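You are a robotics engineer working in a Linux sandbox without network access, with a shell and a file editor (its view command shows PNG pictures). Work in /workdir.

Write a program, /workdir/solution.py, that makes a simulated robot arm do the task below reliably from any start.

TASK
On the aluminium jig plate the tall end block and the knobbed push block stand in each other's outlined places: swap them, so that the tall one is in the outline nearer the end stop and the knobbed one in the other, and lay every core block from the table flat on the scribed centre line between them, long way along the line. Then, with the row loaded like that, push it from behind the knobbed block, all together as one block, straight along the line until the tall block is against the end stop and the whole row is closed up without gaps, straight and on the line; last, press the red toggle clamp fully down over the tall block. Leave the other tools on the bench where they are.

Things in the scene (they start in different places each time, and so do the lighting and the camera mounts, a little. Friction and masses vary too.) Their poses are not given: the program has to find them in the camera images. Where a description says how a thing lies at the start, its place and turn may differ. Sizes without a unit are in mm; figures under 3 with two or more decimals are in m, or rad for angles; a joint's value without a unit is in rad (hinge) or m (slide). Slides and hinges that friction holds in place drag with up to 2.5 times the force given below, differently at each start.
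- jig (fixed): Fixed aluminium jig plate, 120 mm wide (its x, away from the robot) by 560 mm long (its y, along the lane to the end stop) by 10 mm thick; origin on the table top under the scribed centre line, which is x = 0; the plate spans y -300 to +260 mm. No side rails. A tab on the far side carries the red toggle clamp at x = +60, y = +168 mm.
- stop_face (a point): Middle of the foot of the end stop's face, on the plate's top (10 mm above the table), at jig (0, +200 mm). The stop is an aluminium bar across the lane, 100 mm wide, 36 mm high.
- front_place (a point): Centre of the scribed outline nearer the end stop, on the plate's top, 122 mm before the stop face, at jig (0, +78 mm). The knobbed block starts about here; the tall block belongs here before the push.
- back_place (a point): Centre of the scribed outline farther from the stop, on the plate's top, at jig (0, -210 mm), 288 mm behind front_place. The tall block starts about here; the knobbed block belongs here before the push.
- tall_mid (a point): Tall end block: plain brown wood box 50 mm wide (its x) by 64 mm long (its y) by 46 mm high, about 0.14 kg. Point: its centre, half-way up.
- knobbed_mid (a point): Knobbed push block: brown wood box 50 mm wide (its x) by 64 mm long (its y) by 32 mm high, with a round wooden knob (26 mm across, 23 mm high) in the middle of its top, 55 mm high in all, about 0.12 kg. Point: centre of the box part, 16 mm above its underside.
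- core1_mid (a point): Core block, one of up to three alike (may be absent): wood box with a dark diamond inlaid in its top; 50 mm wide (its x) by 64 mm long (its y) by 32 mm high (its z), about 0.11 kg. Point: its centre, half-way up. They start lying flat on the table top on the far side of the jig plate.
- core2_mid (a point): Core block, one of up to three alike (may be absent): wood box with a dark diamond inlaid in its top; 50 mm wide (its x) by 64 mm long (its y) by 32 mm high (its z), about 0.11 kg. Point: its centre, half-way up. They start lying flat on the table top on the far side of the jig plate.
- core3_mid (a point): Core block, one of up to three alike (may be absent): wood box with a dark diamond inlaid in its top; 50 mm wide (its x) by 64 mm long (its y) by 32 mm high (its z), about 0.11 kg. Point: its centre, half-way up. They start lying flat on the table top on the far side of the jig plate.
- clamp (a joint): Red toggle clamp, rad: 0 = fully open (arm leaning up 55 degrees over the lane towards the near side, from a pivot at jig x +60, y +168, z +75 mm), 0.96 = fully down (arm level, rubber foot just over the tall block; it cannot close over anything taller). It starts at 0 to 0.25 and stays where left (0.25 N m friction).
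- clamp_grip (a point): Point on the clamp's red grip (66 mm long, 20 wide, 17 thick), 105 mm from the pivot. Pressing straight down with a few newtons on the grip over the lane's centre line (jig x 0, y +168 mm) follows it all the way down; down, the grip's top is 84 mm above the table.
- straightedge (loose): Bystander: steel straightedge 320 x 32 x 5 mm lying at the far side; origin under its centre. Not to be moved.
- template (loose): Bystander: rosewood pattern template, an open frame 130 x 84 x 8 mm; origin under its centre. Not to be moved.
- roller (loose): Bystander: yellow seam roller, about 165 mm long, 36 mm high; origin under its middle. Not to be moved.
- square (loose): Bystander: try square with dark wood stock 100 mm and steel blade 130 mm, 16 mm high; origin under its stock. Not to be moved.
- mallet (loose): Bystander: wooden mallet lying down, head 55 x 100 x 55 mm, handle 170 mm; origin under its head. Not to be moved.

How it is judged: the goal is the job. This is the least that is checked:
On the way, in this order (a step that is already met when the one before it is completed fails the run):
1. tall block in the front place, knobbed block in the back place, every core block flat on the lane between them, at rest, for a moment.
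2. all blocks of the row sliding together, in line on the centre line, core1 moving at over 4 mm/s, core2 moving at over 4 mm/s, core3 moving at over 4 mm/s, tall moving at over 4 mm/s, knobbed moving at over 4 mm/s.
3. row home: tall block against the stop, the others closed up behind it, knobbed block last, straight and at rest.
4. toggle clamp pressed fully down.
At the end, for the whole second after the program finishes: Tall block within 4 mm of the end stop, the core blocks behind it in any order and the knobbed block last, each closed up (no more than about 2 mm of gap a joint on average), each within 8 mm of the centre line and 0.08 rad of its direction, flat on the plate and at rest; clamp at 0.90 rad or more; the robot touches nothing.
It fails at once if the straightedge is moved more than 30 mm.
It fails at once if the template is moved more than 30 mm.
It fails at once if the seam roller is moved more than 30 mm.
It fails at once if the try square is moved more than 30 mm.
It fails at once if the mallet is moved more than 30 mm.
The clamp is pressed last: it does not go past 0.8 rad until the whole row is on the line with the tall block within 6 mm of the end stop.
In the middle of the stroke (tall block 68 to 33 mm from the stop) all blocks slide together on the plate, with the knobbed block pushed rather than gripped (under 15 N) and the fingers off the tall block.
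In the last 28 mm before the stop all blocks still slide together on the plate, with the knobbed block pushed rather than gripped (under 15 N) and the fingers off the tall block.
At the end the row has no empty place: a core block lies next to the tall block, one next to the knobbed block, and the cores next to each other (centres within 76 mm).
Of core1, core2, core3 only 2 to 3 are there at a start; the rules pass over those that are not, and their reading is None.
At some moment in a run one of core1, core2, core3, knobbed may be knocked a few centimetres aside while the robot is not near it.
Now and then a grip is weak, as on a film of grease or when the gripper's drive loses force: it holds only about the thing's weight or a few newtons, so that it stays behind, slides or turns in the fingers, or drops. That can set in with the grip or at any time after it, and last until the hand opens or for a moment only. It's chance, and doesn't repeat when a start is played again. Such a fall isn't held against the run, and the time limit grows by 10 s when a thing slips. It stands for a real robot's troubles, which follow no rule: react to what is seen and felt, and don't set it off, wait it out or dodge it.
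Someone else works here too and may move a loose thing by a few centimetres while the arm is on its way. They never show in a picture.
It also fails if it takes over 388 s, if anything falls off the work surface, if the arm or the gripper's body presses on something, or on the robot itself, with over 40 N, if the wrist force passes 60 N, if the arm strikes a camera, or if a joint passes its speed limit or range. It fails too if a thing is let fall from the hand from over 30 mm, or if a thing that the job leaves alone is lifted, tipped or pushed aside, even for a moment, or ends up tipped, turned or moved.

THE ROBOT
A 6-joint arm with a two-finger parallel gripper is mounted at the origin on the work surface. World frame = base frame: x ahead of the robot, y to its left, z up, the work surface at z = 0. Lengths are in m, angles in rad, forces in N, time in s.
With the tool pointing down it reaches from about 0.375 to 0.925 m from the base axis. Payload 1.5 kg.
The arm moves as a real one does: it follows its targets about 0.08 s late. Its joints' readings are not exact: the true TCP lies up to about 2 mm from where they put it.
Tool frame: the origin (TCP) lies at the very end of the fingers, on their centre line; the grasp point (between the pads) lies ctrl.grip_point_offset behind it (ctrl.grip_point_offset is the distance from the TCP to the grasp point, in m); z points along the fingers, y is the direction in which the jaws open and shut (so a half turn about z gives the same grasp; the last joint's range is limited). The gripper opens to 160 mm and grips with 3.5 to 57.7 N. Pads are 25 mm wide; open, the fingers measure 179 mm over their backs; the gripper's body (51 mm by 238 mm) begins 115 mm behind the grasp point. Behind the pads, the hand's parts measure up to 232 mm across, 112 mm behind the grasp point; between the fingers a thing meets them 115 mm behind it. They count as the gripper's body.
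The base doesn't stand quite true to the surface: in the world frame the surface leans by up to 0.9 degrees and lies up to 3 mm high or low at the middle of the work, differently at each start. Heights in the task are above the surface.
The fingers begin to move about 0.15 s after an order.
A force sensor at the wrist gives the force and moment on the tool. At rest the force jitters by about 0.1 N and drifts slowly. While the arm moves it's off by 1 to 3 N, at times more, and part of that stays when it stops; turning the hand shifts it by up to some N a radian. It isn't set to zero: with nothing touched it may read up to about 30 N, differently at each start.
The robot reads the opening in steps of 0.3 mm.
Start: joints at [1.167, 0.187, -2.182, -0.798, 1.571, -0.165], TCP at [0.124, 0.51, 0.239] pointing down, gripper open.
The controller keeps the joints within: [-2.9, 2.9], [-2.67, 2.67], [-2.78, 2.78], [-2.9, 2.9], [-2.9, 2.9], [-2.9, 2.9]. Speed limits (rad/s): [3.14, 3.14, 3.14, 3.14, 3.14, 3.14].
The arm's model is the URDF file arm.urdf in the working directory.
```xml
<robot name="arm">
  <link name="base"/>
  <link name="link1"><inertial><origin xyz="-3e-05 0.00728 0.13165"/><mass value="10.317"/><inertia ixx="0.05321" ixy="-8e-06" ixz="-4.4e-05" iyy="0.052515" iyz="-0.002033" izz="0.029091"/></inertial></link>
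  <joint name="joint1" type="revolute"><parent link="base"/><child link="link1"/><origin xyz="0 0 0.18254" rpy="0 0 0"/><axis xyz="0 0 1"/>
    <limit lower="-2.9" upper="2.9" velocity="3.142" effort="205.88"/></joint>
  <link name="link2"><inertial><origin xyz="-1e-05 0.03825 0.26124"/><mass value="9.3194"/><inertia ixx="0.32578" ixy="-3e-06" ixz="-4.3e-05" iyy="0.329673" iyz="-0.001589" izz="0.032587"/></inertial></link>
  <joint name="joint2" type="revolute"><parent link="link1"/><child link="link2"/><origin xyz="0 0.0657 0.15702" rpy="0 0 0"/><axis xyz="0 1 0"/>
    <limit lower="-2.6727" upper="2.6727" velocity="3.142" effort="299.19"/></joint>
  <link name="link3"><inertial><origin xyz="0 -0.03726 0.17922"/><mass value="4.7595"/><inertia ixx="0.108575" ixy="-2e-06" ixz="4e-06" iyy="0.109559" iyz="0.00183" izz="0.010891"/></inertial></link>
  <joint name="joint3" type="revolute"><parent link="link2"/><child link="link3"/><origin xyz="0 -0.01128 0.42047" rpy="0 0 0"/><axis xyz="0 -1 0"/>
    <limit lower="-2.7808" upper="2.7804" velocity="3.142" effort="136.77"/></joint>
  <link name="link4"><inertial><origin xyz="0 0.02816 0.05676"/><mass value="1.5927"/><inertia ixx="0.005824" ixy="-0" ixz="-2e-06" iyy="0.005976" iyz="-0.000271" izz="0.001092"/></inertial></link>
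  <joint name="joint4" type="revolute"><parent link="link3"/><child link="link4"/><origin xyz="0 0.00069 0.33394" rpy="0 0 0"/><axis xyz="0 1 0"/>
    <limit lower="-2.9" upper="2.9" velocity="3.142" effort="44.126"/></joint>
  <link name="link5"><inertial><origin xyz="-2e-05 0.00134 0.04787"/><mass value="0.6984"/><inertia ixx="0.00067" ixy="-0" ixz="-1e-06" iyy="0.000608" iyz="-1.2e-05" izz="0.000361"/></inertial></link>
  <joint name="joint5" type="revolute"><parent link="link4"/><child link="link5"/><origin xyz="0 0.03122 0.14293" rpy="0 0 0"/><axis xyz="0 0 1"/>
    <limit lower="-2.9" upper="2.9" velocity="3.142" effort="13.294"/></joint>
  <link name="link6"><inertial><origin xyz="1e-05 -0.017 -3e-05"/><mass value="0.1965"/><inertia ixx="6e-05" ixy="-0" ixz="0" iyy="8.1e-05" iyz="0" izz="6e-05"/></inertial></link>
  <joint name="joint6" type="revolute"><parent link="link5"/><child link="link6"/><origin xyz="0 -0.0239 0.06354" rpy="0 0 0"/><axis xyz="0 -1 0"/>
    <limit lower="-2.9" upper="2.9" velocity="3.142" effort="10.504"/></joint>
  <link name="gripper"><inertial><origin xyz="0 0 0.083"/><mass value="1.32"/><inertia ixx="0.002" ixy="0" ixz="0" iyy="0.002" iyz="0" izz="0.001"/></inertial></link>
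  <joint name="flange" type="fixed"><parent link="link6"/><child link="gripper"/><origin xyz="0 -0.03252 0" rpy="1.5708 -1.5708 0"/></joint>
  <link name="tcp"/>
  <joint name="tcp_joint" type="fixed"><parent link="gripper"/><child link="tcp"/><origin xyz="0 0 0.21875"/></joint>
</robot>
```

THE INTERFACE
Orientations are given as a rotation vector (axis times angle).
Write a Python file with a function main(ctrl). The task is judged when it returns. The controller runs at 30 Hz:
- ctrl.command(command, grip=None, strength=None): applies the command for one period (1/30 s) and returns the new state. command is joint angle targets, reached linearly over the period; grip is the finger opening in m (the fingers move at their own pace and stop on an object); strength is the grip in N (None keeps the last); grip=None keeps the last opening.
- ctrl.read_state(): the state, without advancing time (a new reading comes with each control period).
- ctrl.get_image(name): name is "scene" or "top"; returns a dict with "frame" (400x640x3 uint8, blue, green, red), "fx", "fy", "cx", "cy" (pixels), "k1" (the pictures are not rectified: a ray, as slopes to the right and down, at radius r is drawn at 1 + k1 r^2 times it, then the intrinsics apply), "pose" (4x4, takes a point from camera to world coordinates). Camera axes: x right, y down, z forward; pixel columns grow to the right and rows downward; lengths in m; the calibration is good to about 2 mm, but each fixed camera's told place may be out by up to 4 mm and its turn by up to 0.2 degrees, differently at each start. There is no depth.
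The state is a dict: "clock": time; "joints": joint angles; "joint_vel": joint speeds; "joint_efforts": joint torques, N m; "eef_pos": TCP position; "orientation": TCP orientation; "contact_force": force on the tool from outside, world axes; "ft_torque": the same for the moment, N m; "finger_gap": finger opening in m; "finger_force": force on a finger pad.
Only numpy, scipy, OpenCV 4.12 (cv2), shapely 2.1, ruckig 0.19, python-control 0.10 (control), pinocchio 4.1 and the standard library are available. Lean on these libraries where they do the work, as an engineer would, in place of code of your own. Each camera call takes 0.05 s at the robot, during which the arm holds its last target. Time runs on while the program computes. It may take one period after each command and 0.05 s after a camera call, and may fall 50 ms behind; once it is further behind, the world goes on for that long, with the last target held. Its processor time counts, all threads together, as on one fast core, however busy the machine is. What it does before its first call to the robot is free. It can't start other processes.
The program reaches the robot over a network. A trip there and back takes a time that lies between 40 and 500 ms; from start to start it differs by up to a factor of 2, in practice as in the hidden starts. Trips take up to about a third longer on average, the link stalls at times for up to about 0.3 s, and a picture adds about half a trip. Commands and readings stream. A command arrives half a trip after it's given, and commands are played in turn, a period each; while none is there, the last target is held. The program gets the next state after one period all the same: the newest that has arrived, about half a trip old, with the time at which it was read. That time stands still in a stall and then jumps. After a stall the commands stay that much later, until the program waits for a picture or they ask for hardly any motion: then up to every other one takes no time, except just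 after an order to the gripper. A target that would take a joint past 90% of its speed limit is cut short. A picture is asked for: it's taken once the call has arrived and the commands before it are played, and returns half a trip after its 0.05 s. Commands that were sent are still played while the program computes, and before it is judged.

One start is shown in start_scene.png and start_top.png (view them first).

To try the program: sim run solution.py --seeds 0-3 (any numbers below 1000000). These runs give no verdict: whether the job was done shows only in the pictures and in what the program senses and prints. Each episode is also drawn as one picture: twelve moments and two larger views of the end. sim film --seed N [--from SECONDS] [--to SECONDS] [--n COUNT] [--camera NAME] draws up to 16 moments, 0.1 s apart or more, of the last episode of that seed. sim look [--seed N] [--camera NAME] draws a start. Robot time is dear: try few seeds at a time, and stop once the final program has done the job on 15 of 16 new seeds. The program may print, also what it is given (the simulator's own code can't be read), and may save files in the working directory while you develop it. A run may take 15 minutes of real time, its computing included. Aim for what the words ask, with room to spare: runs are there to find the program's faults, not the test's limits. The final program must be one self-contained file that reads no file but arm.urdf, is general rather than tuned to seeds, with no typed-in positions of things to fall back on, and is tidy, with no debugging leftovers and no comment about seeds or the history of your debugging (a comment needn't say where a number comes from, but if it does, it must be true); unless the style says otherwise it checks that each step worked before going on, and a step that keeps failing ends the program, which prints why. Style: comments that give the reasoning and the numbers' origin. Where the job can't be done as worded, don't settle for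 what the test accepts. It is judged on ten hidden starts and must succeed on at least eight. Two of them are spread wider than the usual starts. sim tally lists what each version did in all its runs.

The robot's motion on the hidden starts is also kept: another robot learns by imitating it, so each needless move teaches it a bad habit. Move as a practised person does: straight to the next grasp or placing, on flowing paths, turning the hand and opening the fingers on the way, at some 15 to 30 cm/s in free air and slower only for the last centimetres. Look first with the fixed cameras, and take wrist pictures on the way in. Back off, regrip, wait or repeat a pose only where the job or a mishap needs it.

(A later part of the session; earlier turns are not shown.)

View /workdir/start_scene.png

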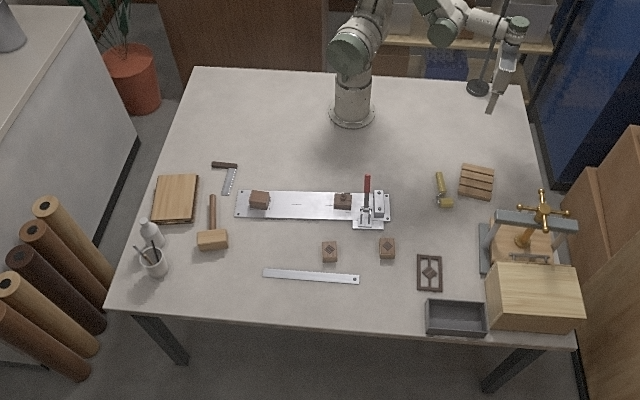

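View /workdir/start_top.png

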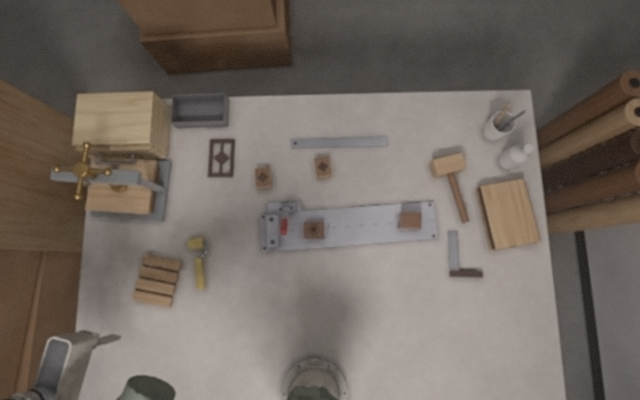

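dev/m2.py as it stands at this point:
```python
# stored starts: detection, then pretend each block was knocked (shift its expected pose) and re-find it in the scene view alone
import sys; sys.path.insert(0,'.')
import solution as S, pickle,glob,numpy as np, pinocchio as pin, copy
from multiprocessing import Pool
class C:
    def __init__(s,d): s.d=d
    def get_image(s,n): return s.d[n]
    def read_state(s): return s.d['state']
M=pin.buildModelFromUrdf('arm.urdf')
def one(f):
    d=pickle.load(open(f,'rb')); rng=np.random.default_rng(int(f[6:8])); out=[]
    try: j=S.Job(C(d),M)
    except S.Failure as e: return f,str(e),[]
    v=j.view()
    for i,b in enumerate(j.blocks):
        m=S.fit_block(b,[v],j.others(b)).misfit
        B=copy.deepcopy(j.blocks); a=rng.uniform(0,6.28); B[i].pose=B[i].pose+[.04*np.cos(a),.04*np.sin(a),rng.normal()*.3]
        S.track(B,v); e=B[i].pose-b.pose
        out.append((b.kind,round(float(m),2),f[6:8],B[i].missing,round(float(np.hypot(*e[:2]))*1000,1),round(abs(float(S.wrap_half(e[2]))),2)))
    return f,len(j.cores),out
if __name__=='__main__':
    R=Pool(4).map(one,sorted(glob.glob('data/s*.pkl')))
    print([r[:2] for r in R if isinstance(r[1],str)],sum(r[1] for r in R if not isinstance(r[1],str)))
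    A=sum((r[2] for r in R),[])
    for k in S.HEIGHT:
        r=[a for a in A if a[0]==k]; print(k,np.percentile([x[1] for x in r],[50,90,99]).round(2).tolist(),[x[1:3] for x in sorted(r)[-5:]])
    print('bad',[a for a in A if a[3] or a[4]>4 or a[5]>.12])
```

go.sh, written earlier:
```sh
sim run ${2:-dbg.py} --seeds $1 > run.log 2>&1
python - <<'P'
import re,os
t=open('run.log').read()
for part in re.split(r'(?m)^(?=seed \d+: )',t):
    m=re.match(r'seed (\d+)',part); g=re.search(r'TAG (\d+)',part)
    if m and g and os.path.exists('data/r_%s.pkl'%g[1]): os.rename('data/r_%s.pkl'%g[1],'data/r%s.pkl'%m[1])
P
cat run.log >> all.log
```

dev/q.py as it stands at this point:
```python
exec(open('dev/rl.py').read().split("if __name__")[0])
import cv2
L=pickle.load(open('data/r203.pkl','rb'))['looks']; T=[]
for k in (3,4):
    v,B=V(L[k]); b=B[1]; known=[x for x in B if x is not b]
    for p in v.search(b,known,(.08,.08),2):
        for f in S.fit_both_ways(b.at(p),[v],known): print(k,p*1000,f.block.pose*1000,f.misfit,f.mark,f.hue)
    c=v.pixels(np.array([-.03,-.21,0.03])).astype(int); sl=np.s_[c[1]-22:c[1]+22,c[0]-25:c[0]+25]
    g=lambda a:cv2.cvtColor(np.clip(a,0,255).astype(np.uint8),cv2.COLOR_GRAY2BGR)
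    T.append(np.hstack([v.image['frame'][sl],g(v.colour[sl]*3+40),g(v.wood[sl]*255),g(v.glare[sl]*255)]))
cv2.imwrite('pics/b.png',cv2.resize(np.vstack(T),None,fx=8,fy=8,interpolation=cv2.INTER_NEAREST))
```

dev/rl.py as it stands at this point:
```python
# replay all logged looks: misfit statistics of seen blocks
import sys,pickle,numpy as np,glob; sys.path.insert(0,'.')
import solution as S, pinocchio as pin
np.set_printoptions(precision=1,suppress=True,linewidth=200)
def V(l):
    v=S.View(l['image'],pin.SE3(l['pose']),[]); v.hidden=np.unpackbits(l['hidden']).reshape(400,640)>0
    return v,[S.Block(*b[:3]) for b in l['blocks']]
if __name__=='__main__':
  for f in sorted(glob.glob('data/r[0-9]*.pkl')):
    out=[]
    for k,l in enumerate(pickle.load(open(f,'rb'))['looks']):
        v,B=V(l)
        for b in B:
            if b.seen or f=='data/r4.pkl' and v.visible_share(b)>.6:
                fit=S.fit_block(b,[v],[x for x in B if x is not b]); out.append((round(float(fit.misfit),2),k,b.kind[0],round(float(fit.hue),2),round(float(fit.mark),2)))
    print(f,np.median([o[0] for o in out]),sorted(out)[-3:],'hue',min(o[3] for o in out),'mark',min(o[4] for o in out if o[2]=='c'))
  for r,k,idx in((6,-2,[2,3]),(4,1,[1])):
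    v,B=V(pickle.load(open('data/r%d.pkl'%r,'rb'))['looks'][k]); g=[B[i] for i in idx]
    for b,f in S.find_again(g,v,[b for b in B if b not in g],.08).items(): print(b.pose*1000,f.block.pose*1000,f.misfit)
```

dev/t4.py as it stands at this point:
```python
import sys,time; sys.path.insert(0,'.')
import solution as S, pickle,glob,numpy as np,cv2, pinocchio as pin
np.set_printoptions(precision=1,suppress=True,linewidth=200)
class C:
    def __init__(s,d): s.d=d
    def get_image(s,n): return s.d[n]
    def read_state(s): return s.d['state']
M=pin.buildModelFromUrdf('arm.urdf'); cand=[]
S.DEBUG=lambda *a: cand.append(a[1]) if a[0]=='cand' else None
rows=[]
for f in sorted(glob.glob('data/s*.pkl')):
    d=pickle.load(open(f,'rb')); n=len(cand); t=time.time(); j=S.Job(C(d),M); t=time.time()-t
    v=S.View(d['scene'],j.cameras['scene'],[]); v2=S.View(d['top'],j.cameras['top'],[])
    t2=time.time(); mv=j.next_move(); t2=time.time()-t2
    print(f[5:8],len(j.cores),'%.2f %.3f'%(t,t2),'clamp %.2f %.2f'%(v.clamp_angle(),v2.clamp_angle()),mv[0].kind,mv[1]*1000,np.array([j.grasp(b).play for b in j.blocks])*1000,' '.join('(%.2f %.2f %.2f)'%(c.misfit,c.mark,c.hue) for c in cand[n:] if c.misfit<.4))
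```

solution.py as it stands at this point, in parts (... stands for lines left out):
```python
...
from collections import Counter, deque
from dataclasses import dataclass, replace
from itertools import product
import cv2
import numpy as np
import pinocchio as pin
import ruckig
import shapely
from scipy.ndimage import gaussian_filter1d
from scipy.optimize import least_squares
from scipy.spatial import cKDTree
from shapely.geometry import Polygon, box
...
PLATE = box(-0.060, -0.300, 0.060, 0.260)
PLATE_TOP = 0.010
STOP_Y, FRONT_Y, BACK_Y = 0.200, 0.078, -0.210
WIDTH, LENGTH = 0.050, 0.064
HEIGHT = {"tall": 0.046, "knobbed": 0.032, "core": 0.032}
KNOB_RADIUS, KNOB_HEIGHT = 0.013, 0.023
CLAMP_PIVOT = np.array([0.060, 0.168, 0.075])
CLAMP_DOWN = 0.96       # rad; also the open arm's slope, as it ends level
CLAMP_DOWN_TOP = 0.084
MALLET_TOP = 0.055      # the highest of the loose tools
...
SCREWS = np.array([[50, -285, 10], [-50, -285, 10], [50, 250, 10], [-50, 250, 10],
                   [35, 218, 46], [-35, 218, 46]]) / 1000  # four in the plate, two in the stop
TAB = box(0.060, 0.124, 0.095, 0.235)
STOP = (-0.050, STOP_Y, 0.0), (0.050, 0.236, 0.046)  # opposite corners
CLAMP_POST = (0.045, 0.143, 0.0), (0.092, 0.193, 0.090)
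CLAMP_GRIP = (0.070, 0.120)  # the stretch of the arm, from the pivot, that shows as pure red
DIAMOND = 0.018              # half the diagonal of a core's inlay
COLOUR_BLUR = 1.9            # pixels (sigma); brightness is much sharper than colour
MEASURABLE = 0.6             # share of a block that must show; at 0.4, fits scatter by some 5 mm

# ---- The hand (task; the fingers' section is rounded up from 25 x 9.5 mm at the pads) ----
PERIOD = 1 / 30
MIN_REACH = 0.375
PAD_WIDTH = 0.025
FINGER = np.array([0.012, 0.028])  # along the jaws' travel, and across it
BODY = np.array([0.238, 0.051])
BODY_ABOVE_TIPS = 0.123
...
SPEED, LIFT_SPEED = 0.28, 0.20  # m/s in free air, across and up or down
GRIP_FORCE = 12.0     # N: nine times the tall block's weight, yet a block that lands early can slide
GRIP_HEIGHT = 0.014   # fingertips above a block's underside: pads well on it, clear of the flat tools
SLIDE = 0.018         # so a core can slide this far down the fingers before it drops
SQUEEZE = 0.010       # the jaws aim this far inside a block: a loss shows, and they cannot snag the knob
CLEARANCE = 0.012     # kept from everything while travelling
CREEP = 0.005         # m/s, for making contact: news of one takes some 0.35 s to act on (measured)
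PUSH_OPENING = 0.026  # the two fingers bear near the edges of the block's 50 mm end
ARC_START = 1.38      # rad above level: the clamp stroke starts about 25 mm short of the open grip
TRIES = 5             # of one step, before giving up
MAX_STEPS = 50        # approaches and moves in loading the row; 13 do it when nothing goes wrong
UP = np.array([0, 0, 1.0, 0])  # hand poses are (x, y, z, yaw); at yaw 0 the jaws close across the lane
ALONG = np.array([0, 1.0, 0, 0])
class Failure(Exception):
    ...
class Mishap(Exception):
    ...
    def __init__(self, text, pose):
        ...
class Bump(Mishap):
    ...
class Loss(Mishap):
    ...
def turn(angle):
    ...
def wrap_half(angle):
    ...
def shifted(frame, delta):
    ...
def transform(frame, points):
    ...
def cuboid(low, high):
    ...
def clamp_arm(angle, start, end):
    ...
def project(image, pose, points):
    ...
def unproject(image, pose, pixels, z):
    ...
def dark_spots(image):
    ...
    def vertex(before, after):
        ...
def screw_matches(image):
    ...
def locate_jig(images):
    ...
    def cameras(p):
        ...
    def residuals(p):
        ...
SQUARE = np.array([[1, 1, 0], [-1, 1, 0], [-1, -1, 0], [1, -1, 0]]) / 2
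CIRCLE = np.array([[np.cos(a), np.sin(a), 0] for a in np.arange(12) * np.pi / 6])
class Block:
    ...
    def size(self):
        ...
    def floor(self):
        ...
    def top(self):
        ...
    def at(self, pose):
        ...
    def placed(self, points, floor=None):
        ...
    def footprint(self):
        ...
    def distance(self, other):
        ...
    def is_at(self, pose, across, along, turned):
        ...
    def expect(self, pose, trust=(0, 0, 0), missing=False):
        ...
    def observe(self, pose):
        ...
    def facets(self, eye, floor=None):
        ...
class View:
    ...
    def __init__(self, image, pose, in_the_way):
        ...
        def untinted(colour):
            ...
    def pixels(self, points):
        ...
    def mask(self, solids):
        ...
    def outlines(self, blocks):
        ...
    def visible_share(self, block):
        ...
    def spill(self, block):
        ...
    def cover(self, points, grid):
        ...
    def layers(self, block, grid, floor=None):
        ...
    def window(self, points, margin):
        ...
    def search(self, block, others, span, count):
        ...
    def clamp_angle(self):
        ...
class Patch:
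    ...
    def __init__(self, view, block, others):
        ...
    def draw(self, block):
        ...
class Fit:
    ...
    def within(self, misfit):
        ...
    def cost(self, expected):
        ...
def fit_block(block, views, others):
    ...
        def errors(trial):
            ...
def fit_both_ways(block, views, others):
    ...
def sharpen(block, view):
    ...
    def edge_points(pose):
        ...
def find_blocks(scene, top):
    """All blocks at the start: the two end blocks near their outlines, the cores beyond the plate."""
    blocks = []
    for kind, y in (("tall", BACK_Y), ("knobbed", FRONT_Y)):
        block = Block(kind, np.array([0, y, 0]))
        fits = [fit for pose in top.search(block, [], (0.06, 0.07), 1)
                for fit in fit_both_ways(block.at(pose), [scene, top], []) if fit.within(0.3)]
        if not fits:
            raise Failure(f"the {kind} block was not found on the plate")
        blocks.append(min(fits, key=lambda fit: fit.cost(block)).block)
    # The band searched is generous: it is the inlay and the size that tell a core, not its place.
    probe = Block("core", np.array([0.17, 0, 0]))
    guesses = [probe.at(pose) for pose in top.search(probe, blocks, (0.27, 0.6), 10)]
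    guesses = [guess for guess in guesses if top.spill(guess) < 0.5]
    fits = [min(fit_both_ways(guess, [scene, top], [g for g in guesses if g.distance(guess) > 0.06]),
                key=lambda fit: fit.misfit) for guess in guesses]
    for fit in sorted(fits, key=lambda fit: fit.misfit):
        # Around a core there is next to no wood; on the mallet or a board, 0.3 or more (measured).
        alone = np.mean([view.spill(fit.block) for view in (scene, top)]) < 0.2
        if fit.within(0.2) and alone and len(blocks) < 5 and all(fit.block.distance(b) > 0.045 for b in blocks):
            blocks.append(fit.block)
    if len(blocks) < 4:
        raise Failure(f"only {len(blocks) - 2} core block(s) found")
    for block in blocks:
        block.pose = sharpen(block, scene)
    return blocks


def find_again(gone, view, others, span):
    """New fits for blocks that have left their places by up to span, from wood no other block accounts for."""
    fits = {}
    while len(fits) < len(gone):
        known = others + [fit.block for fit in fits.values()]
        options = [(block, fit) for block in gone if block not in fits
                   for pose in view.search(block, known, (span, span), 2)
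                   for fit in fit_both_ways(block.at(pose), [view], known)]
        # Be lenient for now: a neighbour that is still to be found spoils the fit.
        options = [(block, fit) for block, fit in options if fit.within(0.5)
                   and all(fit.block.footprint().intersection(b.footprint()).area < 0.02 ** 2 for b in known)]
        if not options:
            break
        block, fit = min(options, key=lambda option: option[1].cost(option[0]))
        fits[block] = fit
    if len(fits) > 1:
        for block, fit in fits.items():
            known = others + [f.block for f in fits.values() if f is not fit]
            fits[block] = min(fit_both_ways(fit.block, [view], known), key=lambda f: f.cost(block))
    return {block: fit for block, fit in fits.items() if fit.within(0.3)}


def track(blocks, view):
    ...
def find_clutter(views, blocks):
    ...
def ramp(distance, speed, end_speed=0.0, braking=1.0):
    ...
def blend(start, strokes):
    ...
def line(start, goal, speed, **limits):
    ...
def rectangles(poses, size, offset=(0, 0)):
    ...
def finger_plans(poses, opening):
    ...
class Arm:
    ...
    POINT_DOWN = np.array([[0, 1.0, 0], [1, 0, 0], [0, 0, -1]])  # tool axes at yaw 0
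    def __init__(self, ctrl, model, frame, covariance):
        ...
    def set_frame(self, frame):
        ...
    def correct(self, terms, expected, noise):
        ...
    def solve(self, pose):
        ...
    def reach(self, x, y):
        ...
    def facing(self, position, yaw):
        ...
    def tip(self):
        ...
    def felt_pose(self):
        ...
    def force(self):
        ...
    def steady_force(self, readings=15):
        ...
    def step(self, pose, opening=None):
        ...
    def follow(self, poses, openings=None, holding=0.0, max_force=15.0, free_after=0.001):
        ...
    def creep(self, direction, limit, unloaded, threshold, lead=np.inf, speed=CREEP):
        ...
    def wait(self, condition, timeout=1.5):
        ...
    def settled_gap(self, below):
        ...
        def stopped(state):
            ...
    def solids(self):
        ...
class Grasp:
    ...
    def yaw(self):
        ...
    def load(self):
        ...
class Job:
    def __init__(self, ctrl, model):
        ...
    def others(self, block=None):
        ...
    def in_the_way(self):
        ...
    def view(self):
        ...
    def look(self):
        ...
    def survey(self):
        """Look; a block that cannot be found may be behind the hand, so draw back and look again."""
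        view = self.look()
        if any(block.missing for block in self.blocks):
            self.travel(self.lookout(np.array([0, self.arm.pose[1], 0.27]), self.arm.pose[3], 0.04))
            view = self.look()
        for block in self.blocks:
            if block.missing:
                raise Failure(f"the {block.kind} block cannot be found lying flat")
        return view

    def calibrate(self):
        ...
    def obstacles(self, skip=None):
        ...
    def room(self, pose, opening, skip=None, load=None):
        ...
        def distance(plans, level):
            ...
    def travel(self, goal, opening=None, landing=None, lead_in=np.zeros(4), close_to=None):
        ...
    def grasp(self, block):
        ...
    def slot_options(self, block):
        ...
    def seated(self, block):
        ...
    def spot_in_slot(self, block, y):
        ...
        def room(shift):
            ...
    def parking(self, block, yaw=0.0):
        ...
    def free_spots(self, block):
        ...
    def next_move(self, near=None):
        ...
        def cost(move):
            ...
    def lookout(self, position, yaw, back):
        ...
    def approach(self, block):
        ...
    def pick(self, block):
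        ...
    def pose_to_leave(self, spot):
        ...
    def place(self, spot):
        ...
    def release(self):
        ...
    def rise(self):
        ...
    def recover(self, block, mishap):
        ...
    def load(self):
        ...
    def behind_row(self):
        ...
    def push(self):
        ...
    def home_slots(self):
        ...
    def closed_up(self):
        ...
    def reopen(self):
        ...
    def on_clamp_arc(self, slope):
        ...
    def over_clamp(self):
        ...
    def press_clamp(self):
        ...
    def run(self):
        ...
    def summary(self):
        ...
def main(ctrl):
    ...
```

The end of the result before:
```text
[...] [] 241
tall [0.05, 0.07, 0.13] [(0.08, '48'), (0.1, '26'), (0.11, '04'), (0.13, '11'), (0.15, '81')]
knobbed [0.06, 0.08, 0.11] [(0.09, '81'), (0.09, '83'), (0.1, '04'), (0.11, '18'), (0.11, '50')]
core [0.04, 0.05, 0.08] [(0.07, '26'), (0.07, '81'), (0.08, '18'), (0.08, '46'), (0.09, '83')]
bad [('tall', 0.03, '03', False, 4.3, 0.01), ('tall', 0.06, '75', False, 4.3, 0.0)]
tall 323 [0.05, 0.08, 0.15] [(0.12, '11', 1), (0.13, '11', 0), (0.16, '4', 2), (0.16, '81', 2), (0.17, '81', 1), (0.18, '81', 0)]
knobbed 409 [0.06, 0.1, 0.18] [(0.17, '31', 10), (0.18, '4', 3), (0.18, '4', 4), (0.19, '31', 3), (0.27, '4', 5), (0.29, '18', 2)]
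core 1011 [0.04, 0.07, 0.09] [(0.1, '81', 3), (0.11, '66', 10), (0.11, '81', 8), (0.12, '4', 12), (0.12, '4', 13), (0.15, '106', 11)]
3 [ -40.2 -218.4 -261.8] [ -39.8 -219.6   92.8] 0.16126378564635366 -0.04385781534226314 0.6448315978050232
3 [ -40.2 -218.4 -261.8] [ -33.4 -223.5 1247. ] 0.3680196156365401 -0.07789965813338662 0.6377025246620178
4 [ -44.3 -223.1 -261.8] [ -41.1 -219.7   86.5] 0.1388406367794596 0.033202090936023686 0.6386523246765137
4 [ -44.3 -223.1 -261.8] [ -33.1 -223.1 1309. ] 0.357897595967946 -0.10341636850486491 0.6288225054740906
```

```bash
cd /workdir && cat > dev/q.py <<'P'
exec(open('dev/rl.py').read().split("if __name__")[0])
import cv2
T=[]
for r,k,i in ((4,5,1),(18,2,1),(81,0,0),(31,3,1)):
    v,B=V(pickle.load(open('data/r%d.pkl'%r,'rb'))['looks'][k]); b=B[i]; known=[x for x in B if x is not b]
    f=S.fit_block(b,[v],known); print(r,k,b.pose*1000,f.block.pose*1000,f.misfit,f.mark,f.hue,v.wood[v.outlines([f.block])].mean())
    c=v.pixels(np.r_[b.pose[:2],0.03]).astype(int); sl=np.s_[c[1]-18:c[1]+18,c[0]-25:c[0]+25]
    g=lambda a:cv2.cvtColor(np.clip(a,0,255).astype(np.uint8),cv2.COLOR_GRAY2BGR)
    T.append(np.hstack([v.image['frame'][sl],g(v.colour[sl]*3+40),g(v.wood[sl]*255),g(v.glare[sl]*255+v.hidden[sl]*100)]))
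cv2.imwrite('pics/b.png',cv2.resize(np.vstack(T),None,fx=7,fy=7,interpolation=cv2.INTER_NEAREST))
P
OMP_NUM_THREADS=1 python dev/q.py
cat > dev/m3.py <<'P'
import sys,types; sys.path.insert(0,'.')
import pickle,glob,numpy as np, pinocchio as pin
from multiprocessing import Pool
S=types.ModuleType('sol'); sys.modules['sol']=S
src=open('solution.py').read().replace("        if fit.within(0.2) and alone","        CAND.append((fit,np.mean([view.spill(fit.block) for view in (scene, top)])))\n        if fit.within(0.2) and alone")
exec(src,S.__dict__)
class C:
    def __init__(s,d): s.d=d
    def get_image(s,n): return s.d[n]
    def read_state(s): return s.d['state']
M=pin.buildModelFromUrdf('arm.urdf')
def one(f):
    S.CAND=[]; j=S.Job(C(pickle.load(open(f,'rb'))),M)
    return [(any(c.block.distance(b)<.02 for b in j.cores),round(float(c.misfit),2),round(float(c.mark),2),round(float(c.hue),2),round(float(s),2),f[6:8]) for c,s in S.CAND]
A=sum(Pool(4).map(one,sorted(glob.glob('data/s*.pkl'))),[])
T=[a[1:] for a in A if a[0]]; F=[a[1:] for a in A if not a[0]]
print(len(T),'true misfit',sorted(T)[-4:],'\nspill',sorted(T,key=lambda t:t[3])[-5:],'\nmark',sorted(T,key=lambda t:t[1])[:3])
print('false',*sorted(F)[:12],sep='\n')
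P
OMP_NUM_THREADS=1 python dev/m3.py
```

View /workdir/pics/b.png

```text
4 5 [ 59.2 -10.1 -13.4] [ 58.8 -11.4 -55.1] 0.2691895928142231 -0.20685728698557343 0.6592963337898254 0.6686046511627907
18 2 [114.2   9.9   6.4] [114.7   8.9   5.2] 0.29390350208611304 -0.16337401475289465 0.8156414031982422 0.6983240223463687
81 0 [ -11.9 -207.4  -92.1] [  -7.6 -207.8  -52.9] 0.17630147364258786 -0.008800378647990666 0.5912395119667053 0.6981132075471698
31 3 [115.7 -69.1  36.9] [118.7 -70.3  67.4] 0.1936718625097434 -0.05643317149481458 0.8007882833480835 0.8089887640449438
241 true misfit [(0.06, 0.63, 0.68, 0.0, '83'), (0.06, 0.66, 0.57, 0.0, '26'), (0.07, 0.57, 0.65, 0.0, '18'), (0.09, 0.67, 0.63, 0.0, '81')] 
spill [(0.04, 0.3, 0.59, 0.01, '99'), (0.05, 0.45, 0.61, 0.02, '35'), (0.04, 0.48, 0.62, 0.02, '43'), (0.04, 0.27, 0.58, 0.02, '99'), (0.05, 0.49, 0.62, 0.06, '52')] 
mark [(0.05, 0.24, 0.68, 0.0, '74'), (0.04, 0.27, 0.58, 0.02, '99'), (0.05, 0.29, 0.63, 0.0, '62')]
false
(0.12, 0.16, 0.43, 0.57, '60')
(0.12, 0.25, 0.53, 0.54, '10')
(0.12, 0.3, 0.43, 0.53, '60')
(0.13, 0.18, 0.43, 0.54, '60')
(0.13, 0.22, 0.49, 0.84, '53')
(0.13, 0.24, 0.51, 0.54, '99')
(0.13, 0.29, 0.42, 0.85, '23')
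(0.13, 0.37, 0.49, 0.83, '49')
(0.14, -0.01, 0.52, 0.34, '96')
(0.14, 0.09, 0.52, 0.44, '96')
(0.14, 0.17, 0.48, 0.55, '97')
(0.14, 0.2, 0.55, 0.82, '73')
```

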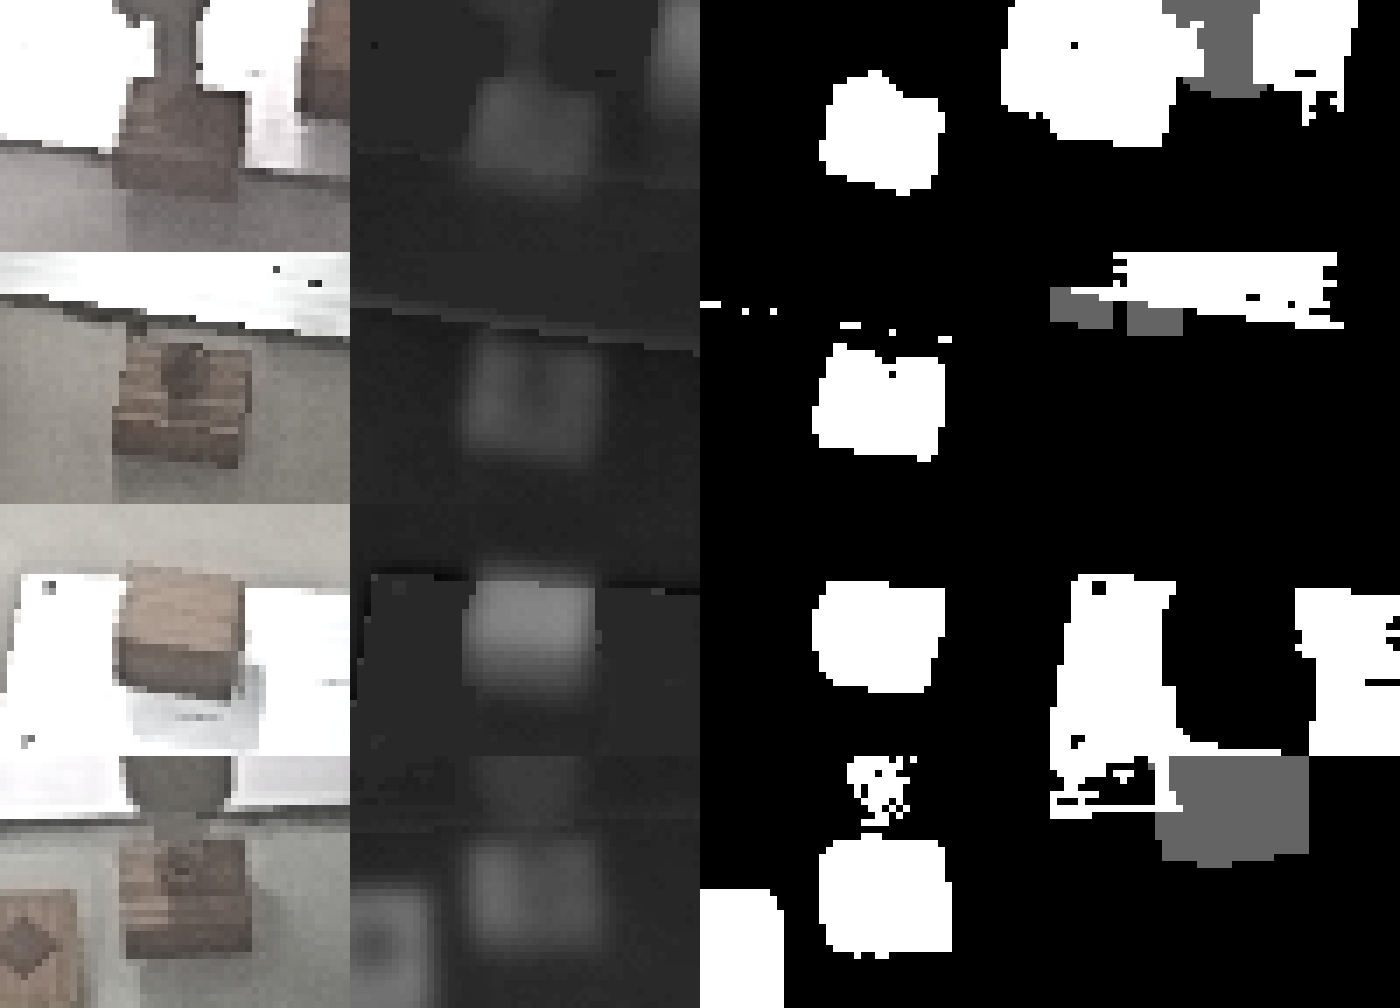

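```bash
cd /workdir && python - <<'P'
exec(open('dev/ed.py').read())
rep("for block, fit in fits.items() if fit.within(0.3)}","for block, fit in fits.items() if fit.within(WORST_FIT)}")
rep("[scene, top], []) if fit.within(0.3)]","[scene, top], []) if fit.within(WORST_FIT)]")
rep("fit.within(0.5)\n","fit.within(WORST_FIT + 0.15)\n")
rep('''MEASURABLE = 0.6 ''','''GOOD_FIT, WORST_FIT = 0.2, 0.4  # misfit is 0.05 as a rule, but 0.3 for a dark block in the hand's shadow
MEASURABLE = 0.6 ''')
s=s.replace("fit.within(0.2)","fit.within(GOOD_FIT)")
rep("GOOD_FIT, WORST_FIT = 0.2, 0.4  # misfit is 0.05 as a rule, but 0.3 for a dark block in the hand's shadow",
"GOOD_FIT = 0.2               # a drawn block's misfit to the picture is 0.05 as a rule,\nWORST_FIT = 0.4              # but reaches 0.3 for a dark block in the hand's shadow")
save()
P
sed -i 's/fit.within(0.2) and alone/fit.within(GOOD_FIT) and alone/g' dev/m3.py
echo "print('false, little spill',sorted([f for f in F if f[3]<.3])[:10])" >> dev/m3.py
OMP_NUM_THREADS=1 python dev/m3.py | grep -E "true|little"; OMP_NUM_THREADS=1 python dev/m2.py; awk 'length>120{print FILENAME": "FNR": "length}' solution.py
```

```text
241 true misfit [(0.06, 0.63, 0.68, 0.0, '83'), (0.06, 0.66, 0.57, 0.0, '26'), (0.07, 0.57, 0.65, 0.0, '18'), (0.09, 0.67, 0.63, 0.0, '81')] 
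false, little spill []
[] 241
tall [0.05, 0.07, 0.13] [(0.08, '48'), (0.1, '26'), (0.11, '04'), (0.13, '11'), (0.15, '81')]
knobbed [0.06, 0.08, 0.11] [(0.09, '81'), (0.09, '83'), (0.1, '04'), (0.11, '18'), (0.11, '50')]
core [0.04, 0.05, 0.08] [(0.07, '26'), (0.07, '81'), (0.08, '18'), (0.08, '46'), (0.09, '83')]
bad [('tall', 0.03, '03', False, 4.3, 0.01), ('tall', 0.06, '75', False, 4.3, 0.0)]
```

```bash
cd /workdir && python - <<'P'
exec(open('dev/ed.py').read())
rep('''so draw back and look again."""
        view = self.look()
        if any(block.missing for block in self.blocks):
            self.travel(self.lookout(np.array([0, self.arm.pose[1], 0.27]), self.arm.pose[3], 0.04))
''','''so move aside and look again."""
        view = self.look()
        missing = [block for block in self.blocks if block.missing]
        if missing:
            y = missing[0].pose[1] - np.copysign(0.13, missing[0].pose[1])  # a knock's reach and a block's length
            self.travel(self.lookout(np.array([0, y, 0.27]), self.arm.pose[3], 0.04))
''')
save()
P
md5sum solution.py; sim run solution.py --seeds 203-207 2>&1 | tee final.log | cut -c1-260
```

```text
a3027c3d2f7d34ab138612f5de050b14  solution.py
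seed 203: ran (57.4 s, 0.84 s of it while the program computed)
  peaks (forces smoothed over 0.04 s; joint_speed as a share of its limit): {'wrist_N': 31.89, 'joint_speed': 0.62}; upsets: ['core1 was moved 23 mm at 6.8 s', 'knobbed knocked at 22.6 s']
  printed:
    core block: found 23 mm from where it should be
    knobbed block: found 42 mm from where it should be
    clamp: down, seen at 0.92 rad
    done: 4 blocks home, out by at most 2.8 mm across the line, 1.2 mm along it and 0.012 rad
seed 204: ran (53.62 s, 0.93 s of it while the program computed)
  peaks (forces smoothed over 0.04 s; joint_speed as a share of its limit): {'wrist_N': 35.19, 'joint_speed': 0.56}; upsets: ['core2 knocked at 23.8 s']
  printed:
    core block: found 56 mm from where it should be
    clamp: down, seen at 0.94 rad
    done: 4 blocks home, out by at most 0.7 mm across the line, 1.0 mm along it and 0.002 rad
seed 205: ran (67.43 s, 1.04 s of it while the program computed)
  peaks (forces smoothed over 0.04 s; joint_speed as a share of its limit): {'wrist_N': 33.48, 'joint_speed': 0.59}; upsets: ['core1 was moved 21 mm at 10.3 s', 'core1 knocked at 13.4 s']
  printed:
    core block: found 20 mm from where it should be
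    core block: found 46 mm from where it should be
    clamp: down, seen at 0.96 rad
    done: 5 blocks home, out by at most 2.5 mm across the line, 1.4 mm along it and 0.007 rad
seed 206: ran (19.85 s, 1.36 s of it while the program computed)
  peaks (forces smoothed over 0.04 s; joint_speed as a share of its limit): {'wrist_N': 12.79, 'joint_speed': 0.33}; upsets: ['core1 was moved 22 mm at 6.6 s']
  printed:
    core block: found 23 mm from where it should be
    stopped: the knobbed block cannot be found lying flat
seed 207: ran (79.46 s, 1.27 s of it while the program computed)
  peaks (forces smoothed over 0.04 s; joint_speed as a share of its limit): {'wrist_N': 32.5, 'joint_speed': 0.64}; upsets: ['core1 was moved 16 mm at 7.3 s', 'core3 knocked at 51.8 s']
  printed:
    core block: found 18 mm from where it should be
    core block: found 16 mm from where it should be
    only 3 of 5 blocks are home; loading the rest again
    clamp: down, seen at 0.96 rad
    done: 5 blocks home, out by at most 1.2 mm across the line, 0.9 mm along it and 0.005 rad
seed 203 drawn, picture: /workdir/pics/film_154_203.png
seed 204 drawn, picture: /workdir/pics/film_154_204.png
seed 205 drawn, picture: /workdir/pics/film_154_205.png
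seed 206 drawn, picture: /workdir/pics/film_154_206.png
seed 207 drawn, picture: /workdir/pics/film_154_207.png
5 run
```

View /workdir/pics/film_154_206.png

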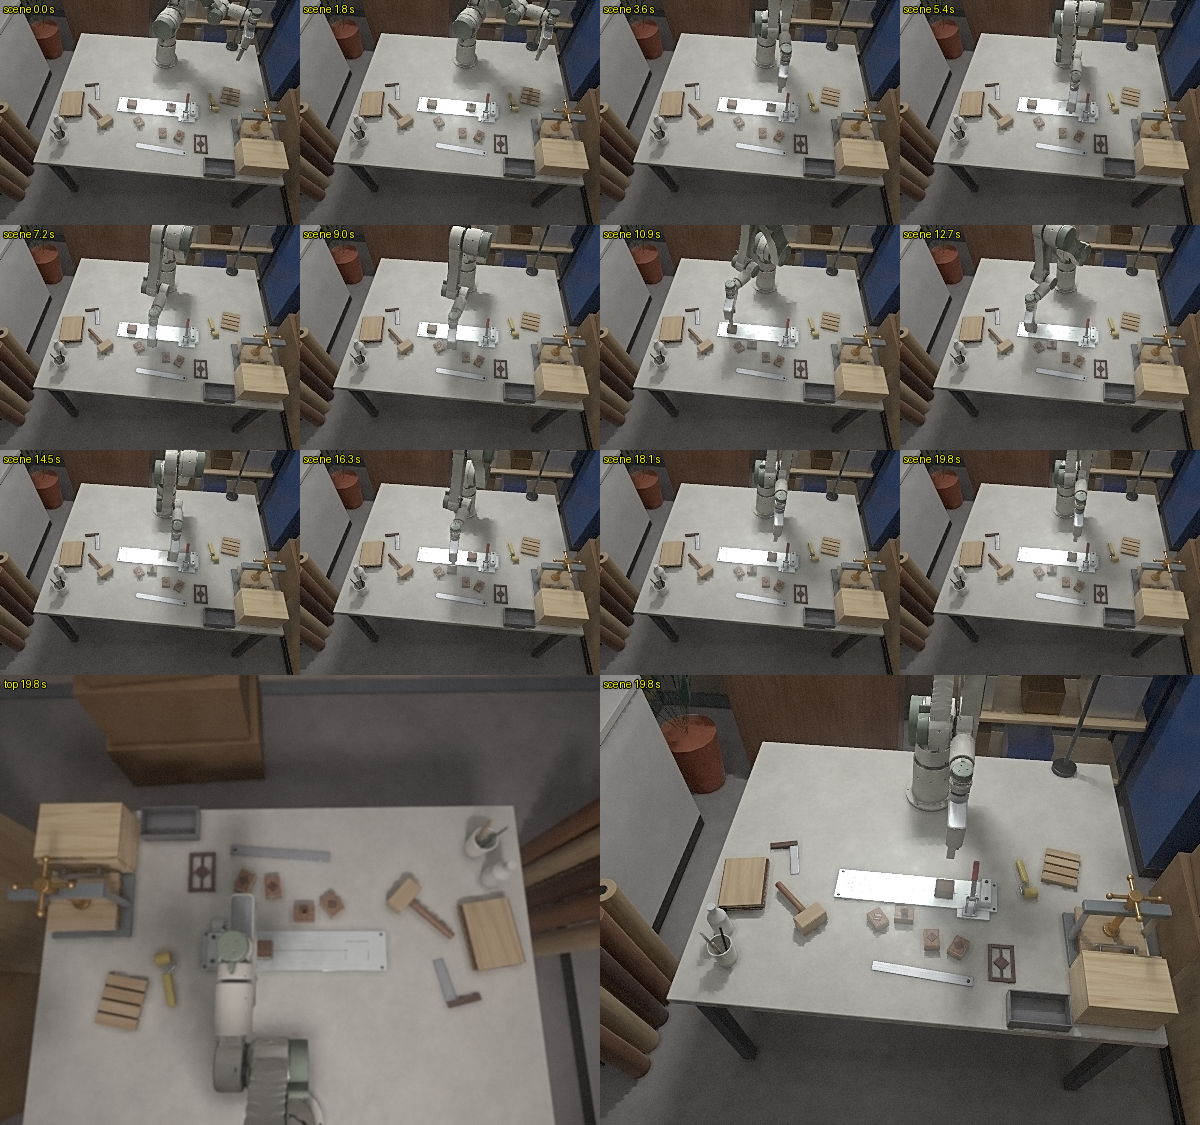

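```bash
cd /workdir && bash go.sh 206; cut -c1-200 run.log; cat > dev/q.py <<'P'
exec(open('dev/rl.py').read().split("if __name__")[0])
import cv2
T=[]
LOG=pickle.load(open('data/r206.pkl','rb'))
for k in (1,2,3):
    v,B=V(LOG['looks'][k]); b=B[1]; known=[x for x in B if x is not b]
    for x in B:
        f=S.fit_block(x,[v],[y for y in B if y is not x]); print(k,x.kind,x.pose*1000,f.block.pose*1000,round(f.misfit,2),round(f.mark,2),round(f.hue,2),v.wood[v.outlines([f.block])].mean(),v.colour[v.outlines([f.block])].mean())
    c=v.pixels(np.r_[b.pose[:2],0.03]).astype(int); sl=np.s_[c[1]-22:c[1]+22,c[0]-40:c[0]+40]
    g=lambda a:cv2.cvtColor(np.clip(a,0,255).astype(np.uint8),cv2.COLOR_GRAY2BGR)
    T.append(np.hstack([v.image['frame'][sl],g(v.colour[sl]*8+40),g(v.wood[sl]*255)]))
print(v.colour[sl][10:34,28:52].round().astype(int)); 
cv2.imwrite('pics/b.png',cv2.resize(np.vstack(T),None,fx=7,fy=7,interpolation=cv2.INTER_NEAREST))
P
OMP_NUM_THREADS=1 python dev/q.py
```

View /workdir/pics/b.png

```text
seed 206: ran (20.15 s, 1.19 s of it while the program computed)
  peaks (forces smoothed over 0.04 s; joint_speed as a share of its limit): {'wrist_N': 11.17, 'joint_speed': 0.33}; upsets: ['core1 was moved 22 mm at 6.5 s']
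  printed:
    4.1 look 0 t[  10.1 -198.2  -35.4] k[  2.1  69.7 -59.1] c[ 213.2  134.  1137.8] c[  202.5    24.7 -1452.1] c[ 139.4 -136.5 -900.3]
    core block: found 23 mm from where it should be
    10.3 look 1 t[   9.9 -198.5  -22.5] k[109.9 -50.6   0.7] c[ 213.4  133.9 1139.7] c[  194.     46.2 -1427. ] c[ 139.5 -136.8 -897.5]
    16.5 look 2 t[  3.1  76.1 -13.9] k[109.9 -50.6   0.7]? c[ 213.4  133.8 1138.5] c[  194.     46.4 -1426.7] c[ 139.5 -136.8 -901.4]
    18.1 look 3 t[  3.   76.2 -21.1] k[109.9 -50.6   0.7]? c[ 213.4  133.7 1137.9] c[  193.9    46.4 -1428.8] c[ 139.5 -136.7 -903.6]
    stopped: the knobbed block cannot be found lying flat
    TAG 3581086
seed 206 drawn, picture: /workdir/pics/film_155_206.png
1 run
1 tall [   9.9 -198.5  -22.5] [  10.4 -201.5   11.9] 0.1 0.0 0.67 0.8077922077922078 13.190161
1 knobbed [109.9 -50.6   0.7] [109.9 -50.7  -2.7] 0.29 -0.04 0.73 0.6477272727272727 6.416025
1 core [ 213.4  133.9 1139.7] [ 213.4  134.4 1160.3] 0.05 0.69 0.64 0.9019073569482289 12.9657755
1 core [  194.     46.2 -1427. ] [  195.     46.7 -1426.7] 0.07 0.74 0.64 0.8798882681564246 10.677482
1 core [ 139.5 -136.8 -897.5] [ 139.4 -136.7 -893.3] 0.13 0.79 0.64 0.8252148997134671 9.192182
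2 tall [  3.1  76.1 -13.9] [  2.2  76.1 -49.7] 0.11 -0.05 0.67 0.8142076502732241 15.48873
2 knobbed [109.9 -50.6   0.7] [108.3 -50.7  -1.7] 1.03 0.01 0.78 0.11239193083573487 4.0409117
2 core [ 213.4  133.8 1138.5] [ 213.3  134.  1150.3] 0.06 0.66 0.65 0.9098360655737705 13.61596
2 core [  194.     46.4 -1426.7] [  194.5    47.  -1421.5] 0.12 0.78 0.66 0.8551532033426184 10.343543
2 core [ 139.5 -136.8 -901.4] [ 139.  -137.1 -918.5] 0.21 0.82 0.69 0.7212643678160919 10.358225
3 tall [  3.   76.2 -21.1] [  1.   76.5 -41.5] 0.09 -0.06 0.69 0.7903225806451613 11.33533
3 knobbed [109.9 -50.6   0.7] [112.8 -50.9  28.6] 0.6 -0.49 0.79 0.42 6.6557784
3 core [ 213.4  133.7 1137.9] [ 213.2  134.  1144. ] 0.07 0.65 0.66 0.9083557951482479 13.675812
3 core [  193.9    46.4 -1428.8] [  194.4    46.5 -1435.4] 0.06 0.72 0.68 0.8917378917378918 14.30429
3 core [ 139.5 -136.7 -903.6] [ 138.8 -136.6 -917.5] 0.2 0.83 0.69 0.7028571428571428 10.596476
[[ 0  0  0  0  0  0  0  0  0  0  0  0  0  0  0  0  0  0  0  0  0  0  0  0]
 [ 0  0  0  0  0  0  0  0  0  0  0  0  0  0  0  0  0  0  0  0  0  0  0  0]
 [ 0  0  0  0  0  0  0  0  0  0  0  0  0  0  0  0  0  0  0  0  0  0  0  0]
 [ 2  3  3  3  3  3  3  3  2  0  0  0  0  0  0  0  0  0  0  0  0  0  0  0]
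 [ 3  2  3  3  3  3  3  3  3  4  4  4  3  4  4  4  4  4  3  3  0  0  0  0]
 [-3 -3 -3 -3 -2 -2  0  0  0  5  5  5  4  4  5  5  4  3  4  5  4  4  4  3]
 [-3 -3 -3 -2  0  1  2  4  3  2  2  1  1  0  1  1  0  1  0  6  6  6  5  5]
 [-2 -2 -2  0  2  4  5  6  6  5  5  4  4  3  3  3  2  3  3  2  1  1  0 -1]
 [-2 -2  0  2  3  6  8  9  9  8  7  7  5  4  5  6  7  7  6  6  5  4  2  0]
 [-2 -1  0  2  6  8 10 11 11  9  9  7  6  5  6  7  8  9  8  9  8  6  4  1]
 [-3 -1  0  4  7 10 11 12 11 10 10  8  6  6  7  8  9 10 11 11 10  7  5  2]
 [-2  0  1  4  8 10 12 12 11  9  9  7  6  6  7  8  9 11 11 11 10  8  5  2]
 [-1 -1  1  3  7 10 11 11 11 10  9  7  6  6  6  8 10 10 11 11 10  8  4  1]
 [-2 -1  1  3  7 10 12 12 10 10  8  7  6  6  5  7  8 10 11 11 10  7  4  1]
 [-2 -1  1  4  7 10 12 12 11  9  7  6  5  6  5  6  8 10 11 11 10  7  4  2]
 [-2 -1  2  4  9 11 11 12 11 10  7  7  5  5  5  6  9  9 11 11 10  7  4  1]
 [-1  0  2  6  9 10 12 12 11  9  8  7  5  5  6  7  8 11 11 11 10  7  4  1]
 [-1  0  2  6  8 10 12 12 11 10  8  7  7  6  7  7  8 10 11 11 10  8  3  1]
 [ 0  0  2  5  8 10 11 12 10 10  9  7  6  6  7  7  8 10 11 10 10  7  3  1]
 [ 1  0  2  5  7  8  9  9 10  9  8  7  7  7  7  7  8  9 10 10  9  6  2  0]
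 [ 0  0  1  3  6  7  7  8  7  6  7  6  6  6  6  7  7  8  8  8  7  5  1  0]
 [ 1 -1  1  3  4  5  5  6  6  6  6  6  6  7  6  6  7  7  7  7  6  3  0 -1]
 [ 0 -1 -1  0  1  2  2  2  2  3  3  4  4  5  5  5  5  5  6  5  4  2 -1 -1]
 [ 0 -1 -2 -1  0  1  1  1  1  0  1  2  2  2  3  3  3  3  3  3  2  1 -1 -1]]
```

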